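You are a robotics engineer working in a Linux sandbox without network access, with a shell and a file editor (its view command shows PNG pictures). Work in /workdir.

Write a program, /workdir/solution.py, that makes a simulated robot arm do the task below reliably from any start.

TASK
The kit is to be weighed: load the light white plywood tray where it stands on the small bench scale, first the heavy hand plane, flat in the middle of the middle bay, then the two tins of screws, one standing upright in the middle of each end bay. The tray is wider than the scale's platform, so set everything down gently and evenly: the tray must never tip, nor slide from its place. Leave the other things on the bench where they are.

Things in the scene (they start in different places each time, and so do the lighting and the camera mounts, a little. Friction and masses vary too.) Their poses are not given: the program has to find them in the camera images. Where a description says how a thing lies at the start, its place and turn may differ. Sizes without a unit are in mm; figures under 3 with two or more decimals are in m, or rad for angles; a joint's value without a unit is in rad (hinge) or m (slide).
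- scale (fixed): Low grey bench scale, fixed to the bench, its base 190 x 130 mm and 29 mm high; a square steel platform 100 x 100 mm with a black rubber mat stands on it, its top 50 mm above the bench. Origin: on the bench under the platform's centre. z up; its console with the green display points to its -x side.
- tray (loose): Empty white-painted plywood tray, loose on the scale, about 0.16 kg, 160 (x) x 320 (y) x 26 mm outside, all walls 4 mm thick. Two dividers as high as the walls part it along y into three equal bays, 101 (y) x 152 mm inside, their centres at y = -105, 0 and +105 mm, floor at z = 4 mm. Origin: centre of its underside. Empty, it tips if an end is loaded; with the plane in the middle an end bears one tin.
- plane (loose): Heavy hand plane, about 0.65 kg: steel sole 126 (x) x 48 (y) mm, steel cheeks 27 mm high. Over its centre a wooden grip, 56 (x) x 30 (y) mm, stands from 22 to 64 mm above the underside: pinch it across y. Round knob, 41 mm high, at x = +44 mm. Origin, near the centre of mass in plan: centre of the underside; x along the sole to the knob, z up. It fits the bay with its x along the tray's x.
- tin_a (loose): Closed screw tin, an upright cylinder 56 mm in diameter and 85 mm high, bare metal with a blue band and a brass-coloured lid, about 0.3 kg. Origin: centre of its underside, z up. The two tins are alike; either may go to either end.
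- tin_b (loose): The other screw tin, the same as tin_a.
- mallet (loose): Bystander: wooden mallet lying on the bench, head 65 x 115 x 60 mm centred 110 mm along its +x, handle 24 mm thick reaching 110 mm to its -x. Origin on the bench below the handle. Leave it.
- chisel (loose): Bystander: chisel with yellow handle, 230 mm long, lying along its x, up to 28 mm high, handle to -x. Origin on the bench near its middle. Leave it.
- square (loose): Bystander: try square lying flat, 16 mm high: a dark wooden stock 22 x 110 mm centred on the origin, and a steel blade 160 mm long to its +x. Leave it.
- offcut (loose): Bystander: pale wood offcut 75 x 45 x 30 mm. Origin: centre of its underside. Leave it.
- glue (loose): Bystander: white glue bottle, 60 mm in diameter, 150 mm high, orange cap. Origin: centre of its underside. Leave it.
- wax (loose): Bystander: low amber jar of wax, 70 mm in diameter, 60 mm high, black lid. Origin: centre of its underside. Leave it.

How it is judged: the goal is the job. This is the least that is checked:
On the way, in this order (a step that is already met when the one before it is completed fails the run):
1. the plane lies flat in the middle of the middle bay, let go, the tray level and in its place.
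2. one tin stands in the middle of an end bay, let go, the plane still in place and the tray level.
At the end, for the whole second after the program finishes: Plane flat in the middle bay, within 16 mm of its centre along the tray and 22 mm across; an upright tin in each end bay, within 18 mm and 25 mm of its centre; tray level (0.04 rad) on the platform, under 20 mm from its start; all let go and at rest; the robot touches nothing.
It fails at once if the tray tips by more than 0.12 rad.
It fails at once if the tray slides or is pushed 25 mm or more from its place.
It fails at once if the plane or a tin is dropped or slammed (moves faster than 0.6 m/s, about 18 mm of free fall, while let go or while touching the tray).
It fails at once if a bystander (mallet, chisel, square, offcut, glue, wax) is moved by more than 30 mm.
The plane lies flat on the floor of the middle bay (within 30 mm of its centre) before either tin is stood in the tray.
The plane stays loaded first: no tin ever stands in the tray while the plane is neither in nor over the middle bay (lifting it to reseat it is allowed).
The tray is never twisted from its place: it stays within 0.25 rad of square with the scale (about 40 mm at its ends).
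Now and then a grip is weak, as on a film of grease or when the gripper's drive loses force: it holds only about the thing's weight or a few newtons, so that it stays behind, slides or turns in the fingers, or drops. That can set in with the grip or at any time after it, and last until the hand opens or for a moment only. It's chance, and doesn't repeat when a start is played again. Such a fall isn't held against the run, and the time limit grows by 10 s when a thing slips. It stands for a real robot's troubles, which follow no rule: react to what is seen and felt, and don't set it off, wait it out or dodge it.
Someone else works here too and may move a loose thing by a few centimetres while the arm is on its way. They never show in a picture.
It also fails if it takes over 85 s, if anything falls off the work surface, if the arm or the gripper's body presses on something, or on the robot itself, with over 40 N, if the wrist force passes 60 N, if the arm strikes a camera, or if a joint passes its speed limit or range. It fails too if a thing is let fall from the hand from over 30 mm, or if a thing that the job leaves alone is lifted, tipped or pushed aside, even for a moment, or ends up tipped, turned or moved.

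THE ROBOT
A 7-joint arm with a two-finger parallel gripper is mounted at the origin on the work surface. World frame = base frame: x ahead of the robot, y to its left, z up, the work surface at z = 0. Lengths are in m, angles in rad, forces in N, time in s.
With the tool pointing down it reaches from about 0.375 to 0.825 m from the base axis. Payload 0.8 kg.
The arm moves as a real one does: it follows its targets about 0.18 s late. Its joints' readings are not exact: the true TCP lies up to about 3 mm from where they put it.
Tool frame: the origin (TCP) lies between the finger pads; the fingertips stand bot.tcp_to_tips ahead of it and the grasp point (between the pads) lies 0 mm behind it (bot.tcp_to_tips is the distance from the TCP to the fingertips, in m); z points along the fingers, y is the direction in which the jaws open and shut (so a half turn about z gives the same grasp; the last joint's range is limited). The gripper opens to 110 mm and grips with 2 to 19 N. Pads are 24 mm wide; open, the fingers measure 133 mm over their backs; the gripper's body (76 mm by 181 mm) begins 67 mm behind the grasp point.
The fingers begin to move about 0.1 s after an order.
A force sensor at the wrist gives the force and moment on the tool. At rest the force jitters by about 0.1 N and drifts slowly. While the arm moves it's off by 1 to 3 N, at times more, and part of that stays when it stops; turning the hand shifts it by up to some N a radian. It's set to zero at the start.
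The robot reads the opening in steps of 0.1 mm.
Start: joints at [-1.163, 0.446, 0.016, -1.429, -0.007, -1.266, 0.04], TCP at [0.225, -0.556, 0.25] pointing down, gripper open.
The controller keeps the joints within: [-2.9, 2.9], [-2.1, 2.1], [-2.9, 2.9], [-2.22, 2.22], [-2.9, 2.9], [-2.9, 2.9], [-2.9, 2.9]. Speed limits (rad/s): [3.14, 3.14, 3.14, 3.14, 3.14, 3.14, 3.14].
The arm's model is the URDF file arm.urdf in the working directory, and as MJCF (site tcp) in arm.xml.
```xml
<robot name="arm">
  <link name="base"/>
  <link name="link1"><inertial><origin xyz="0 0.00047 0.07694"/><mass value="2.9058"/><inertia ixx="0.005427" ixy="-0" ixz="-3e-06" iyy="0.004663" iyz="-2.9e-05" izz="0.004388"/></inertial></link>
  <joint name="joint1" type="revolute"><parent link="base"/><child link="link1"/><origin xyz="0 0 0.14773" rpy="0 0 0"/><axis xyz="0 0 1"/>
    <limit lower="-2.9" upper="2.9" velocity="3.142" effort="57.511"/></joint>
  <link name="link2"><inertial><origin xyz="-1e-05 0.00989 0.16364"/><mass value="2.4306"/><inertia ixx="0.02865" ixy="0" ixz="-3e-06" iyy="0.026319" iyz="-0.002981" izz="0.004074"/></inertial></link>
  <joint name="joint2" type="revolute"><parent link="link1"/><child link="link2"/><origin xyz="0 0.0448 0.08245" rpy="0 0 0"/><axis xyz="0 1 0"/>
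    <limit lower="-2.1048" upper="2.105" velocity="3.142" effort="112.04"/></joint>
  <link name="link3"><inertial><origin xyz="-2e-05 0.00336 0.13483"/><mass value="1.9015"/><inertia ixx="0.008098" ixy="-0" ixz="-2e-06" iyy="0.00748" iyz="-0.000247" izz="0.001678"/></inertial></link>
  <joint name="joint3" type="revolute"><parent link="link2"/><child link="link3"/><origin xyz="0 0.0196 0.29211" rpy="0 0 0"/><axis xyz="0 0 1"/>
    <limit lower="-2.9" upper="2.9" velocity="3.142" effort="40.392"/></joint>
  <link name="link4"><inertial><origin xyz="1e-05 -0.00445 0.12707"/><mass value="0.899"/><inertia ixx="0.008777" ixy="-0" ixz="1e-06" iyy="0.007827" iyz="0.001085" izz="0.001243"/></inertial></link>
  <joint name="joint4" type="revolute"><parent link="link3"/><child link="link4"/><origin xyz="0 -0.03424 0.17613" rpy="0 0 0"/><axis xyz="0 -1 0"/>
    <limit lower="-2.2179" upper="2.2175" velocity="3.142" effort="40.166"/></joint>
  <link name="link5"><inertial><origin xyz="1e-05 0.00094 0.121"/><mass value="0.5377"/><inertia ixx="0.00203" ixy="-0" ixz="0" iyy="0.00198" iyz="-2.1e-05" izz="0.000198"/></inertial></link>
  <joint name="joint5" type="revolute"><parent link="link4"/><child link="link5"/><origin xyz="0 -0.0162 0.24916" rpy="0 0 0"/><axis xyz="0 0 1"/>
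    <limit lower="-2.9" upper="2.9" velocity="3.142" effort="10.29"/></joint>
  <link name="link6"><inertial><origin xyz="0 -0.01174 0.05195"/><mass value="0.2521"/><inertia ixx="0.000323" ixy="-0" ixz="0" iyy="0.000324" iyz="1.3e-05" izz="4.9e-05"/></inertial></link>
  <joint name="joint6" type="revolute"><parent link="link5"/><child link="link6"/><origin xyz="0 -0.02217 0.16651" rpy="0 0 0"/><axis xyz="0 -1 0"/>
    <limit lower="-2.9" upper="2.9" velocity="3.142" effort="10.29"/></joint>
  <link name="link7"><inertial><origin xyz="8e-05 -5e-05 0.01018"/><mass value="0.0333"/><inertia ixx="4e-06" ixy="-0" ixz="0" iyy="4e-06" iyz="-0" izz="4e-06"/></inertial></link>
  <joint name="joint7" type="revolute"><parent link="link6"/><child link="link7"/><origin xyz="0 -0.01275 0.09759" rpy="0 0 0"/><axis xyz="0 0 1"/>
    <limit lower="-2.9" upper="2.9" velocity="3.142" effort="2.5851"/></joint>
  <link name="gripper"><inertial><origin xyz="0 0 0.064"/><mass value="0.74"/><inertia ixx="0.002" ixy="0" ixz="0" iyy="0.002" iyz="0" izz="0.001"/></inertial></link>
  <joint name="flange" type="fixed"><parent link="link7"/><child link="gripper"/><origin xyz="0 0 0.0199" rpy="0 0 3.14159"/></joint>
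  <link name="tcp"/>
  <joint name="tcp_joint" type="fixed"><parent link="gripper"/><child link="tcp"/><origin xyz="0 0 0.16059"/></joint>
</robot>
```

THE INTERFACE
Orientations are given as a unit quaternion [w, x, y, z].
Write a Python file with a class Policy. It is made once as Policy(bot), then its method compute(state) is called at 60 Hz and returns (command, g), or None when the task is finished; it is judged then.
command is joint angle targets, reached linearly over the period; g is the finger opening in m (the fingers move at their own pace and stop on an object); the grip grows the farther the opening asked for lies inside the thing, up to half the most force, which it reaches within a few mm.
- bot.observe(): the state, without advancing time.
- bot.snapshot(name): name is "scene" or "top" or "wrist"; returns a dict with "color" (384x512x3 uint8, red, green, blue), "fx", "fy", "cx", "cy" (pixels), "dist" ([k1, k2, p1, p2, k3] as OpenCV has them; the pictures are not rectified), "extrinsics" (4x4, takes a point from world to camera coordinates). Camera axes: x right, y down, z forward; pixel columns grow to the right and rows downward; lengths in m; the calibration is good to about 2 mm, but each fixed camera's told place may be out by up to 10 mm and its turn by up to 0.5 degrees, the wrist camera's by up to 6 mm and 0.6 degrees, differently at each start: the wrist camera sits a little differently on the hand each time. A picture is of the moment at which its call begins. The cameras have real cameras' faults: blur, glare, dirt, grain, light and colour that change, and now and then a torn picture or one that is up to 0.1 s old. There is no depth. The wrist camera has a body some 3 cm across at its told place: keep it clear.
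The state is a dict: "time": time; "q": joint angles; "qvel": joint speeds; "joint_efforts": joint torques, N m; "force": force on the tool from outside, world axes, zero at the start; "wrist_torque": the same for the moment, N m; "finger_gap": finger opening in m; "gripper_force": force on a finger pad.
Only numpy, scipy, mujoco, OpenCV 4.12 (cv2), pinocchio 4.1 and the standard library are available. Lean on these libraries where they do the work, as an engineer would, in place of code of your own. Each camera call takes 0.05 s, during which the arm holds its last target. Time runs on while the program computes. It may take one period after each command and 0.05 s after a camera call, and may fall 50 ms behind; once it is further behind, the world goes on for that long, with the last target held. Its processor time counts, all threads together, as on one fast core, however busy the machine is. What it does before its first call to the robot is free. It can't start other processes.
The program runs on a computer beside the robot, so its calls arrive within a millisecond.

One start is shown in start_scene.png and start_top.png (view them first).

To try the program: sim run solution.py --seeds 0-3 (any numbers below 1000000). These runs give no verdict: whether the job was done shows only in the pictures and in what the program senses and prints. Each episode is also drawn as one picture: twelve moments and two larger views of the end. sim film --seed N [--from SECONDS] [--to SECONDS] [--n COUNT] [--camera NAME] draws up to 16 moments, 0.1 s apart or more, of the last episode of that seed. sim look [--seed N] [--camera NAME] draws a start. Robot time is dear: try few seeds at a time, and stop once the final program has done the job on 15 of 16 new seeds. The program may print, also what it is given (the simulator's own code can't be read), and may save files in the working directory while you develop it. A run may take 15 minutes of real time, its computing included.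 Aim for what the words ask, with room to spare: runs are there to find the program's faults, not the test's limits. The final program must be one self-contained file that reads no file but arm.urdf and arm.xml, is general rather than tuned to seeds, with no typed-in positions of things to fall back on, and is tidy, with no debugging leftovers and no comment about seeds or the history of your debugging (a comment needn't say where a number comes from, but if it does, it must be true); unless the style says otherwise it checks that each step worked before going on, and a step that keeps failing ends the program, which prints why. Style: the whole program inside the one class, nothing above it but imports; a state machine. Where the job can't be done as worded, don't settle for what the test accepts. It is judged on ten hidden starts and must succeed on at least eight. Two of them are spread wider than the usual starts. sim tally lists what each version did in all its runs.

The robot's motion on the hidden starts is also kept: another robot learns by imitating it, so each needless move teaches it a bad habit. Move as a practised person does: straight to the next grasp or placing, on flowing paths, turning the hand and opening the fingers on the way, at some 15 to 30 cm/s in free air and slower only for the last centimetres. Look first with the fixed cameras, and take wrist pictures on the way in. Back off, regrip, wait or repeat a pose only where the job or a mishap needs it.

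View /workdir/start_scene.png

View /workdir/start_top.png

```bash
cd /workdir; ls -la; cat arm.xml; sim --help; nproc; python -V
```

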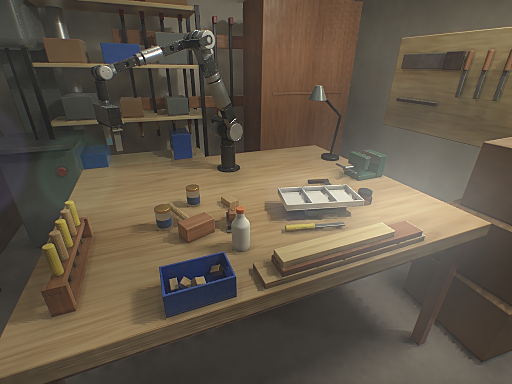

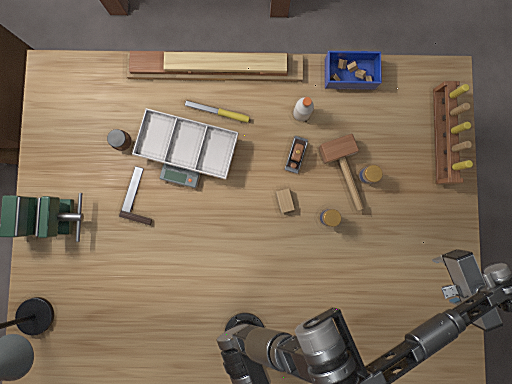

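```text
total 572
drwxr-xr-x  3 agent agent   4096 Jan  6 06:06 .
drwxr-xr-x 23 root  root    4096 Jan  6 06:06 ..
-rw-r--r--  1 agent agent   3439 Jan  1  1970 arm.urdf
-rw-r--r--  1 agent agent   2380 Jan  1  1970 arm.xml
drwxr-xr-x  2 agent agent   4096 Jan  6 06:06 pics
-rw-r--r--  1 agent agent 230118 Jan  1  1970 start_scene.png
-rw-r--r--  1 agent agent 329112 Jan  1  1970 start_top.png
<mujoco model="arm">
  <compiler angle="radian" eulerseq="XYZ"/>
  <worldbody>
    <body name="link1" pos="0 0 0.14773" euler="0 0 0">
      <joint name="joint1" axis="0 0 1" range="-2.9 2.9" armature="0.985"/>
      <inertial pos="0 0.00047 0.07694" mass="2.9058" fullinertia="0.005427 0.004663 0.004388 -0 -3e-06 -2.9e-05"/>
      <body name="link2" pos="0 0.0448 0.08245" euler="0 0 0">
        <joint name="joint2" axis="0 1 0" range="-2.1048 2.105" armature="2.48"/>
        <inertial pos="-1e-05 0.00989 0.16364" mass="2.4306" fullinertia="0.02865 0.026319 0.004074 0 -3e-06 -0.002981"/>
        <body name="link3" pos="0 0.0196 0.29211" euler="0 0 0">
          <joint name="joint3" axis="0 0 1" range="-2.9 2.9" armature="0.626"/>
          <inertial pos="-2e-05 0.00336 0.13483" mass="1.9015" fullinertia="0.008098 0.00748 0.001678 -0 -2e-06 -0.000247"/>
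          <body name="link4" pos="0 -0.03424 0.17613" euler="0 0 0">
            <joint name="joint4" axis="0 -1 0" range="-2.2179 2.2175" armature="0.624"/>
            <inertial pos="1e-05 -0.00445 0.12707" mass="0.899" fullinertia="0.008777 0.007827 0.001243 -0 1e-06 0.001085"/>
            <body name="link5" pos="0 -0.0162 0.24916" euler="0 0 0">
              <joint name="joint5" axis="0 0 1" range="-2.9 2.9" armature="0.0406"/>
              <inertial pos="1e-05 0.00094 0.121" mass="0.5377" fullinertia="0.00203 0.00198 0.000198 -0 0 -2.1e-05"/>
              <body name="link6" pos="0 -0.02217 0.16651" euler="0 0 0">
                <joint name="joint6" axis="0 -1 0" range="-2.9 2.9" armature="0.0382"/>
                <inertial pos="0 -0.01174 0.05195" mass="0.2521" fullinertia="0.000323 0.000324 4.9e-05 -0 0 1.3e-05"/>
                <body name="link7" pos="0 -0.01275 0.09759" euler="0 0 0">
                  <joint name="joint7" axis="0 0 1" range="-2.9 2.9" armature="0.00488"/>
                  <inertial pos="8e-05 -5e-05 0.01018" mass="0.0333" fullinertia="4e-06 4e-06 4e-06 -0 0 -0"/>
                  <body name="gripper" pos="0 0 0.0199" euler="0 0 3.14159">
                    <inertial pos="0 0 0.064" mass="0.74" diaginertia="0.002 0.002 0.001"/>
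                    <site name="tcp" pos="0 0 0.16059"/>
                  </body>
                </body>
              </body>
            </body>
          </body>
        </body>
      </body>
    </body>
  </worldbody>
</mujoco>usage: sim [-h] {run,look,film,tally} ...

positional arguments:
  {run,look,film,tally}

options:
  -h, --help            show this help message and exit
4
Python 3.13.15
```

```bash
cd /workdir; for c in run look film tally; do sim $c --help; done; ls pics; sim look --seed 1 --camera top; sim look --seed 1 --camera wrist; sim tally
```

```text
usage: sim run [-h] [--seeds SEEDS] [--film] program

positional arguments:
  program

options:
  -h, --help     show this help message and exit
  --seeds SEEDS
  --film
usage: sim look [-h] [--seed SEED] [--camera CAMERA]

options:
  -h, --help       show this help message and exit
  --seed SEED
  --camera CAMERA
usage: sim film [-h] [--seed SEED] [--from START] [--to STOP] [--n N]
                [--camera CAMERA]

options:
  -h, --help       show this help message and exit
  --seed SEED
  --from START
  --to STOP
  --n N
  --camera CAMERA
usage: sim tally [-h] [program]

positional arguments:
  program

options:
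  -h, --help  show this help message and exit
picture: /workdir/pics/look_1.png
picture: /workdir/pics/look_2.png
no runs yet
```

View /workdir/pics/look_1.png

View /workdir/pics/look_2.png

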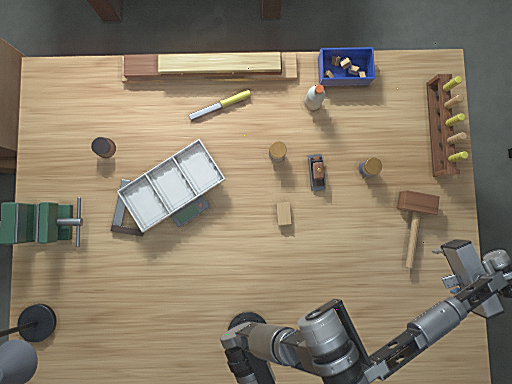

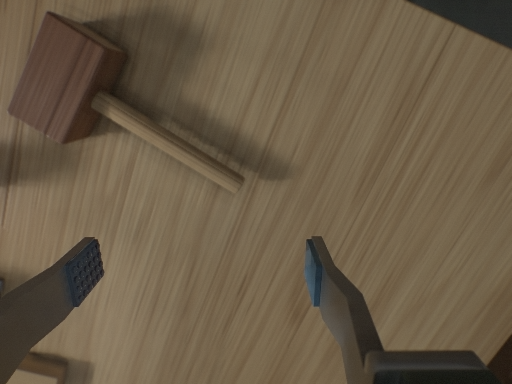

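```bash
cd /workdir; mkdir -p dev data; cat > dev/cap.py <<'E'
import numpy as np, pickle, time, os
class Policy:
    def __init__(s,bot):
        s.bot=bot
    def compute(s,st):
        d={'st':st}
        for n in ('top','scene','wrist'): d[n]=s.bot.snapshot(n)
        d['top2']=s.bot.snapshot('top')
        d['tips']=s.bot.tcp_to_tips
        import hashlib
        fn='/workdir/data/cap_%d.pkl'%time.time_ns()
        pickle.dump(d,open(fn,'wb'))
        print(fn,[a for a in dir(s.bot) if a[0]!='_'],d['tips'])
        return None
E
time sim run dev/cap.py --seeds 0-11; ls data pics
```

```text
seed 0: ran (1.5 s)
  peaks (forces smoothed over 0.04 s; joint_speed as a share of its limit): {'wrist_N': 0.1, 'joint_speed': 0.0}
  printed:
    /workdir/data/cap_1799215634391092581.pkl ['MotionError', 'observe', 'snapshot', 'tcp_to_tips'] 0.011
seed 1: ran (1.5 s)
  peaks (forces smoothed over 0.04 s; joint_speed as a share of its limit): {'wrist_N': 0.1, 'joint_speed': 0.0}
  printed:
    /workdir/data/cap_1799215633205951932.pkl ['MotionError', 'observe', 'snapshot', 'tcp_to_tips'] 0.011
seed 2: ran (1.5 s)
  peaks (forces smoothed over 0.04 s; joint_speed as a share of its limit): {'wrist_N': 0.1, 'joint_speed': 0.0}
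  printed:
    /workdir/data/cap_1799215634677573844.pkl ['MotionError', 'observe', 'snapshot', 'tcp_to_tips'] 0.011
seed 3: ran (1.5 s)
  peaks (forces smoothed over 0.04 s; joint_speed as a share of its limit): {'wrist_N': 0.1, 'joint_speed': 0.0}
  printed:
    /workdir/data/cap_1799215634303397976.pkl ['MotionError', 'observe', 'snapshot', 'tcp_to_tips'] 0.011
seed 4: ran (1.5 s)
  peaks (forces smoothed over 0.04 s; joint_speed as a share of its limit): {'wrist_N': 0.1, 'joint_speed': 0.0}
  printed:
    /workdir/data/cap_1799215641652617948.pkl ['MotionError', 'observe', 'snapshot', 'tcp_to_tips'] 0.011
seed 5: ran (1.5 s)
  peaks (forces smoothed over 0.04 s; joint_speed as a share of its limit): {'wrist_N': 0.1, 'joint_speed': 0.0}
  printed:
    /workdir/data/cap_1799215642190632296.pkl ['MotionError', 'observe', 'snapshot', 'tcp_to_tips'] 0.011
seed 6: ran (1.5 s)
  peaks (forces smoothed over 0.04 s; joint_speed as a share of its limit): {'wrist_N': 0.1, 'joint_speed': 0.0}
  printed:
    /workdir/data/cap_1799215642406650103.pkl ['MotionError', 'observe', 'snapshot', 'tcp_to_tips'] 0.011
seed 7: ran (1.5 s)
  peaks (forces smoothed over 0.04 s; joint_speed as a share of its limit): {'wrist_N': 0.1, 'joint_speed': 0.0}
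  printed:
    /workdir/data/cap_1799215642459726210.pkl ['MotionError', 'observe', 'snapshot', 'tcp_to_tips'] 0.011
seed 8: ran (1.5 s)
  peaks (forces smoothed over 0.04 s; joint_speed as a share of its limit): {'wrist_N': 0.1, 'joint_speed': 0.0}
  printed:
    /workdir/data/cap_1799215649581393996.pkl ['MotionError', 'observe', 'snapshot', 'tcp_to_tips'] 0.011
seed 9: ran (1.5 s)
  peaks (forces smoothed over 0.04 s; joint_speed as a share of its limit): {'wrist_N': 0.1, 'joint_speed': 0.0}
  printed:
    /workdir/data/cap_1799215649369963968.pkl ['MotionError', 'observe', 'snapshot', 'tcp_to_tips'] 0.011
seed 10: ran (1.5 s)
  peaks (forces smoothed over 0.04 s; joint_speed as a share of its limit): {'wrist_N': 0.1, 'joint_speed': 0.0}
  printed:
    /workdir/data/cap_1799215650119539834.pkl ['MotionError', 'observe', 'snapshot', 'tcp_to_tips'] 0.011
seed 11: ran (1.5 s)
  peaks (forces smoothed over 0.04 s; joint_speed as a share of its limit): {'wrist_N': 0.1, 'joint_speed': 0.0}
  printed:
    /workdir/data/cap_1799215650884946358.pkl ['MotionError', 'observe', 'snapshot', 'tcp_to_tips'] 0.011
12 run
data:
cap_1799215633205951932.pkl
cap_1799215634303397976.pkl
cap_1799215634391092581.pkl
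cap_1799215634677573844.pkl
cap_1799215641652617948.pkl
cap_1799215642190632296.pkl
cap_1799215642406650103.pkl
cap_1799215642459726210.pkl
cap_1799215649369963968.pkl
cap_1799215649581393996.pkl
cap_1799215650119539834.pkl
cap_1799215650884946358.pkl

pics:
look_1.png
look_2.png

real	0m24.844s
user	0m0.056s
sys	0m0.020s
```

```bash
cd /workdir/data; i=0; for t in 634391092581 633205951932 634677573844 634303397976 641652617948 642190632296 642406650103 642459726210 649581393996 649369963968 650119539834 650884946358; do mv cap_1799215$t.pkl s$i.pkl; i=$((i+1)); done; cd ..
cat > dev/show.py <<'E'
import pickle,numpy as np,cv2,mujoco
np.set_printoptions(precision=4,suppress=True,linewidth=150)
m=mujoco.MjModel.from_xml_path('arm.xml');d=mujoco.MjData(m)
ims=[];sc=[]
for i in range(12):
    D=pickle.load(open(f'data/s{i}.pkl','rb'))
    d.qpos[:]=D['st']['q'];mujoco.mj_kinematics(m,d)
    T=np.eye(4);T[:3,:3]=d.site_xmat[0].reshape(3,3);T[:3,3]=d.site_xpos[0]
    if i<3:
        print(D['st']);print(T)
        for n in('top','scene','wrist'):
            c=D[n];print(n,{k:v for k,v in c.items() if k not in('color','extrinsics')});print(np.linalg.inv(c['extrinsics']))
    print('hand-eye\n',(np.linalg.inv(T)@np.linalg.inv(D['wrist']['extrinsics']))[:3])
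    ims.append(cv2.resize(D['top']['color'][40:280,60:460],None,fx=1.6,fy=1.6,interpolation=cv2.INTER_CUBIC))
    sc.append(cv2.resize(D['scene']['color'][130:310,100:420],None,fx=2,fy=2,interpolation=cv2.INTER_CUBIC))
cv2.imwrite('pics/tops.png',np.vstack([np.hstack(ims[r*3:r*3+3]) for r in range(4)])[...,::-1])
cv2.imwrite('pics/scs.png',np.vstack([np.hstack(sc[r*3:r*3+3]) for r in range(4)])[...,::-1])
E
python dev/show.py
```

View /workdir/pics/tops.png

View /workdir/pics/scs.png

```text
{'time': 0.0, 'q': array([-1.1628,  0.4468,  0.0157, -1.4301, -0.0068, -1.2662,  0.0404]), 'qvel': array([-0.0015, -0.0003, -0.0012,  0.0001,  0.0008,  0.0028,  0.0003]), 'joint_efforts': array([ -0.0219, -21.0387,  -0.5522,   8.9652,  -0.3333,  -0.0054,   0.0211]), 'force': array([0., 0., 0.]), 'wrist_torque': array([-0.0024, -0.0016, -0.0036]), 'gripper_force': 0.0, 'finger_gap': 0.109908}
[[ 0.3744 -0.9273 -0.0004  0.2246]
 [-0.9273 -0.3744  0.0015 -0.556 ]
 [-0.0015 -0.0002 -1.      0.2488]
 [ 0.      0.      0.      1.    ]]
top {'fx': 391.672, 'fy': 391.672, 'cx': 253.02800000000002, 'cy': 173.652, 'dist': array([0., 0., 0., 0., 0.])}
[[-0.0102 -0.995   0.0996  0.4002]
 [-0.9999  0.01   -0.0023 -0.0309]
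 [ 0.0013 -0.0996 -0.995   1.337 ]
 [ 0.      0.      0.      1.    ]]
scene {'fx': 265.70666666666665, 'fy': 265.70666666666665, 'cx': 255.5, 'cy': 191.5, 'dist': array([0.0016, 0.    , 0.    , 0.    , 0.    ])}
[[ 0.3935  0.4187 -0.8184  1.4289]
 [ 0.9193 -0.1731  0.3534 -0.4142]
 [ 0.0063 -0.8915 -0.4531  0.5679]
 [ 0.      0.      0.      1.    ]]
wrist {'fx': 314.77600000000007, 'fy': 314.29600000000005, 'cx': 253.988, 'cy': 188.924, 'dist': array([-0.0539,  0.0594, -0.0003,  0.0005, -0.0197])}
[[-0.9274 -0.3559 -0.1156  0.236 ]
 [-0.3742  0.8814  0.2885 -0.6426]
 [-0.0008  0.3108 -0.9505  0.3889]
 [ 0.      0.      0.      1.    ]]
hand-eye
 [[-0.0003 -0.9509 -0.3094  0.0843]
 [ 1.     -0.0001 -0.0006  0.0218]
 [ 0.0005 -0.3094  0.9509 -0.1402]]
{'time': 0.0, 'q': array([-1.1628,  0.4468,  0.0157, -1.4301, -0.0068, -1.2662,  0.0404]), 'qvel': array([-0.0013,  0.0002,  0.0016,  0.0014,  0.001 ,  0.0017,  0.0007]), 'joint_efforts': array([ -0.0189, -21.0157,  -0.5411,   8.9925,  -0.3129,   0.0034,   0.0208]), 'force': array([0., 0., 0.]), 'wrist_torque': array([ 0.0036, -0.0082,  0.0024]), 'gripper_force': 0.0, 'finger_gap': 0.109908}
[[ 0.3744 -0.9273 -0.0004  0.2246]
 [-0.9273 -0.3744  0.0015 -0.556 ]
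 [-0.0015 -0.0002 -1.      0.2488]
 [ 0.      0.      0.      1.    ]]
top {'fx': 391.672, 'fy': 391.672, 'cx': 253.02800000000002, 'cy': 173.652, 'dist': array([0., 0., 0., 0., 0.])}
[[-0.0199 -0.9939  0.1082  0.3777]
 [-0.9998  0.0205  0.0038 -0.0189]
 [-0.006  -0.1081 -0.9941  1.3549]
 [ 0.      0.      0.      1.    ]]
scene {'fx': 265.70666666666665, 'fy': 265.70666666666665, 'cx': 255.5, 'cy': 191.5, 'dist': array([0.0016, 0.    , 0.    , 0.    , 0.    ])}
[[ 0.4133  0.3937 -0.8211  1.4334]
 [ 0.9105 -0.1681  0.3778 -0.4344]
 [ 0.0107 -0.9037 -0.428   0.5257]
 [ 0.      0.      0.      1.    ]]
wrist {'fx': 314.77600000000007, 'fy': 314.29600000000005, 'cx': 253.988, 'cy': 188.924, 'dist': array([-0.0539,  0.0594, -0.0003,  0.0005, -0.0197])}
[[-0.9274 -0.3559 -0.1156  0.236 ]
 [-0.3742  0.8814  0.2885 -0.6426]
 [-0.0008  0.3108 -0.9505  0.3889]
 [ 0.      0.      0.      1.    ]]
hand-eye
 [[-0.0003 -0.9509 -0.3094  0.0843]
 [ 1.     -0.0001 -0.0006  0.0218]
 [ 0.0006 -0.3094  0.9509 -0.1403]]
{'time': 0.0, 'q': array([-1.1628,  0.4468,  0.0157, -1.4301, -0.0068, -1.2662,  0.0404]), 'qvel': array([ 0.0009,  0.0008,  0.0009, -0.001 ,  0.0008,  0.0009,  0.0002]), 'joint_efforts': array([ -0.0224, -21.0368,  -0.5754,   8.965 ,  -0.3271,  -0.0039,  -0.0037]), 'force': array([0., 0., 0.]), 'wrist_torque': array([ 0.0009,  0.0047, -0.0026]), 'gripper_force': 0.0, 'finger_gap': 0.109908}
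[[ 0.3744 -0.9273 -0.0004  0.2246]
 [-0.9273 -0.3744  0.0015 -0.556 ]
 [-0.0015 -0.0002 -1.      0.2488]
 [ 0.      0.      0.      1.    ]]
top {'fx': 391.672, 'fy': 391.672, 'cx': 253.02800000000002, 'cy': 173.652, 'dist': array([0., 0., 0., 0., 0.])}
[[ 0.0139 -0.9942  0.1063  0.3926]
 [-0.9996 -0.0162 -0.0209 -0.0038]
 [ 0.0225 -0.106  -0.9941  1.3647]
 [ 0.      0.      0.      1.    ]]
scene {'fx': 265.70666666666665, 'fy': 265.70666666666665, 'cx': 255.5, 'cy': 191.5, 'dist': array([0.0016, 0.    , 0.    , 0.    , 0.    ])}
[[ 0.3839  0.4091 -0.8278  1.4469]
 [ 0.9232 -0.1879  0.3353 -0.4048]
 [-0.0184 -0.8929 -0.4499  0.5497]
 [ 0.      0.      0.      1.    ]]
wrist {'fx': 314.77600000000007, 'fy': 314.29600000000005, 'cx': 253.988, 'cy': 188.924, 'dist': array([-0.0539,  0.0594, -0.0003,  0.0005, -0.0197])}
[[-0.9274 -0.3559 -0.1156  0.236 ]
 [-0.3742  0.8814  0.2885 -0.6426]
 [-0.0008  0.3108 -0.9505  0.3889]
 [ 0.      0.      0.      1.    ]]
hand-eye
 [[-0.0003 -0.9509 -0.3094  0.0843]
 [ 1.     -0.0001 -0.0006  0.0218]
 [ 0.0006 -0.3094  0.9509 -0.1403]]
hand-eye
 [[-0.0003 -0.9509 -0.3094  0.0843]
 [ 1.     -0.0001 -0.0006  0.0218]
 [ 0.0005 -0.3094  0.9509 -0.1403]]
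hand-eye
 [[-0.0003 -0.9509 -0.3094  0.0843]
 [ 1.     -0.0001 -0.0006  0.0218]
 [ 0.0005 -0.3094  0.9509 -0.1403]]
hand-eye
 [[-0.0003 -0.9509 -0.3093  0.0843]
 [ 1.     -0.0001 -0.0006  0.0218]
 [ 0.0005 -0.3093  0.9509 -0.1403]]
hand-eye
 [[-0.0003 -0.9509 -0.3094  0.0843]
 [ 1.     -0.0001 -0.0006  0.0218]
 [ 0.0006 -0.3094  0.9509 -0.1403]]
hand-eye
 [[-0.0003 -0.9509 -0.3093  0.0844]
 [ 1.     -0.0001 -0.0006  0.0218]
 [ 0.0006 -0.3093  0.9509 -0.1403]]
hand-eye
 [[-0.0003 -0.9509 -0.3094  0.0843]
 [ 1.     -0.0001 -0.0006  0.0218]
 [ 0.0005 -0.3094  0.9509 -0.1403]]
hand-eye
 [[-0.0003 -0.9509 -0.3094  0.0843]
 [ 1.     -0.0001 -0.0006  0.0218]
 [ 0.0006 -0.3094  0.9509 -0.1403]]
hand-eye
 [[-0.0003 -0.9509 -0.3094  0.0843]
 [ 1.     -0.0001 -0.0006  0.0218]
 [ 0.0005 -0.3094  0.9509 -0.1403]]
hand-eye
 [[-0.0003 -0.9509 -0.3094  0.0843]
 [ 1.     -0.0001 -0.0006  0.0218]
 [ 0.0006 -0.3094  0.9509 -0.1403]]
```

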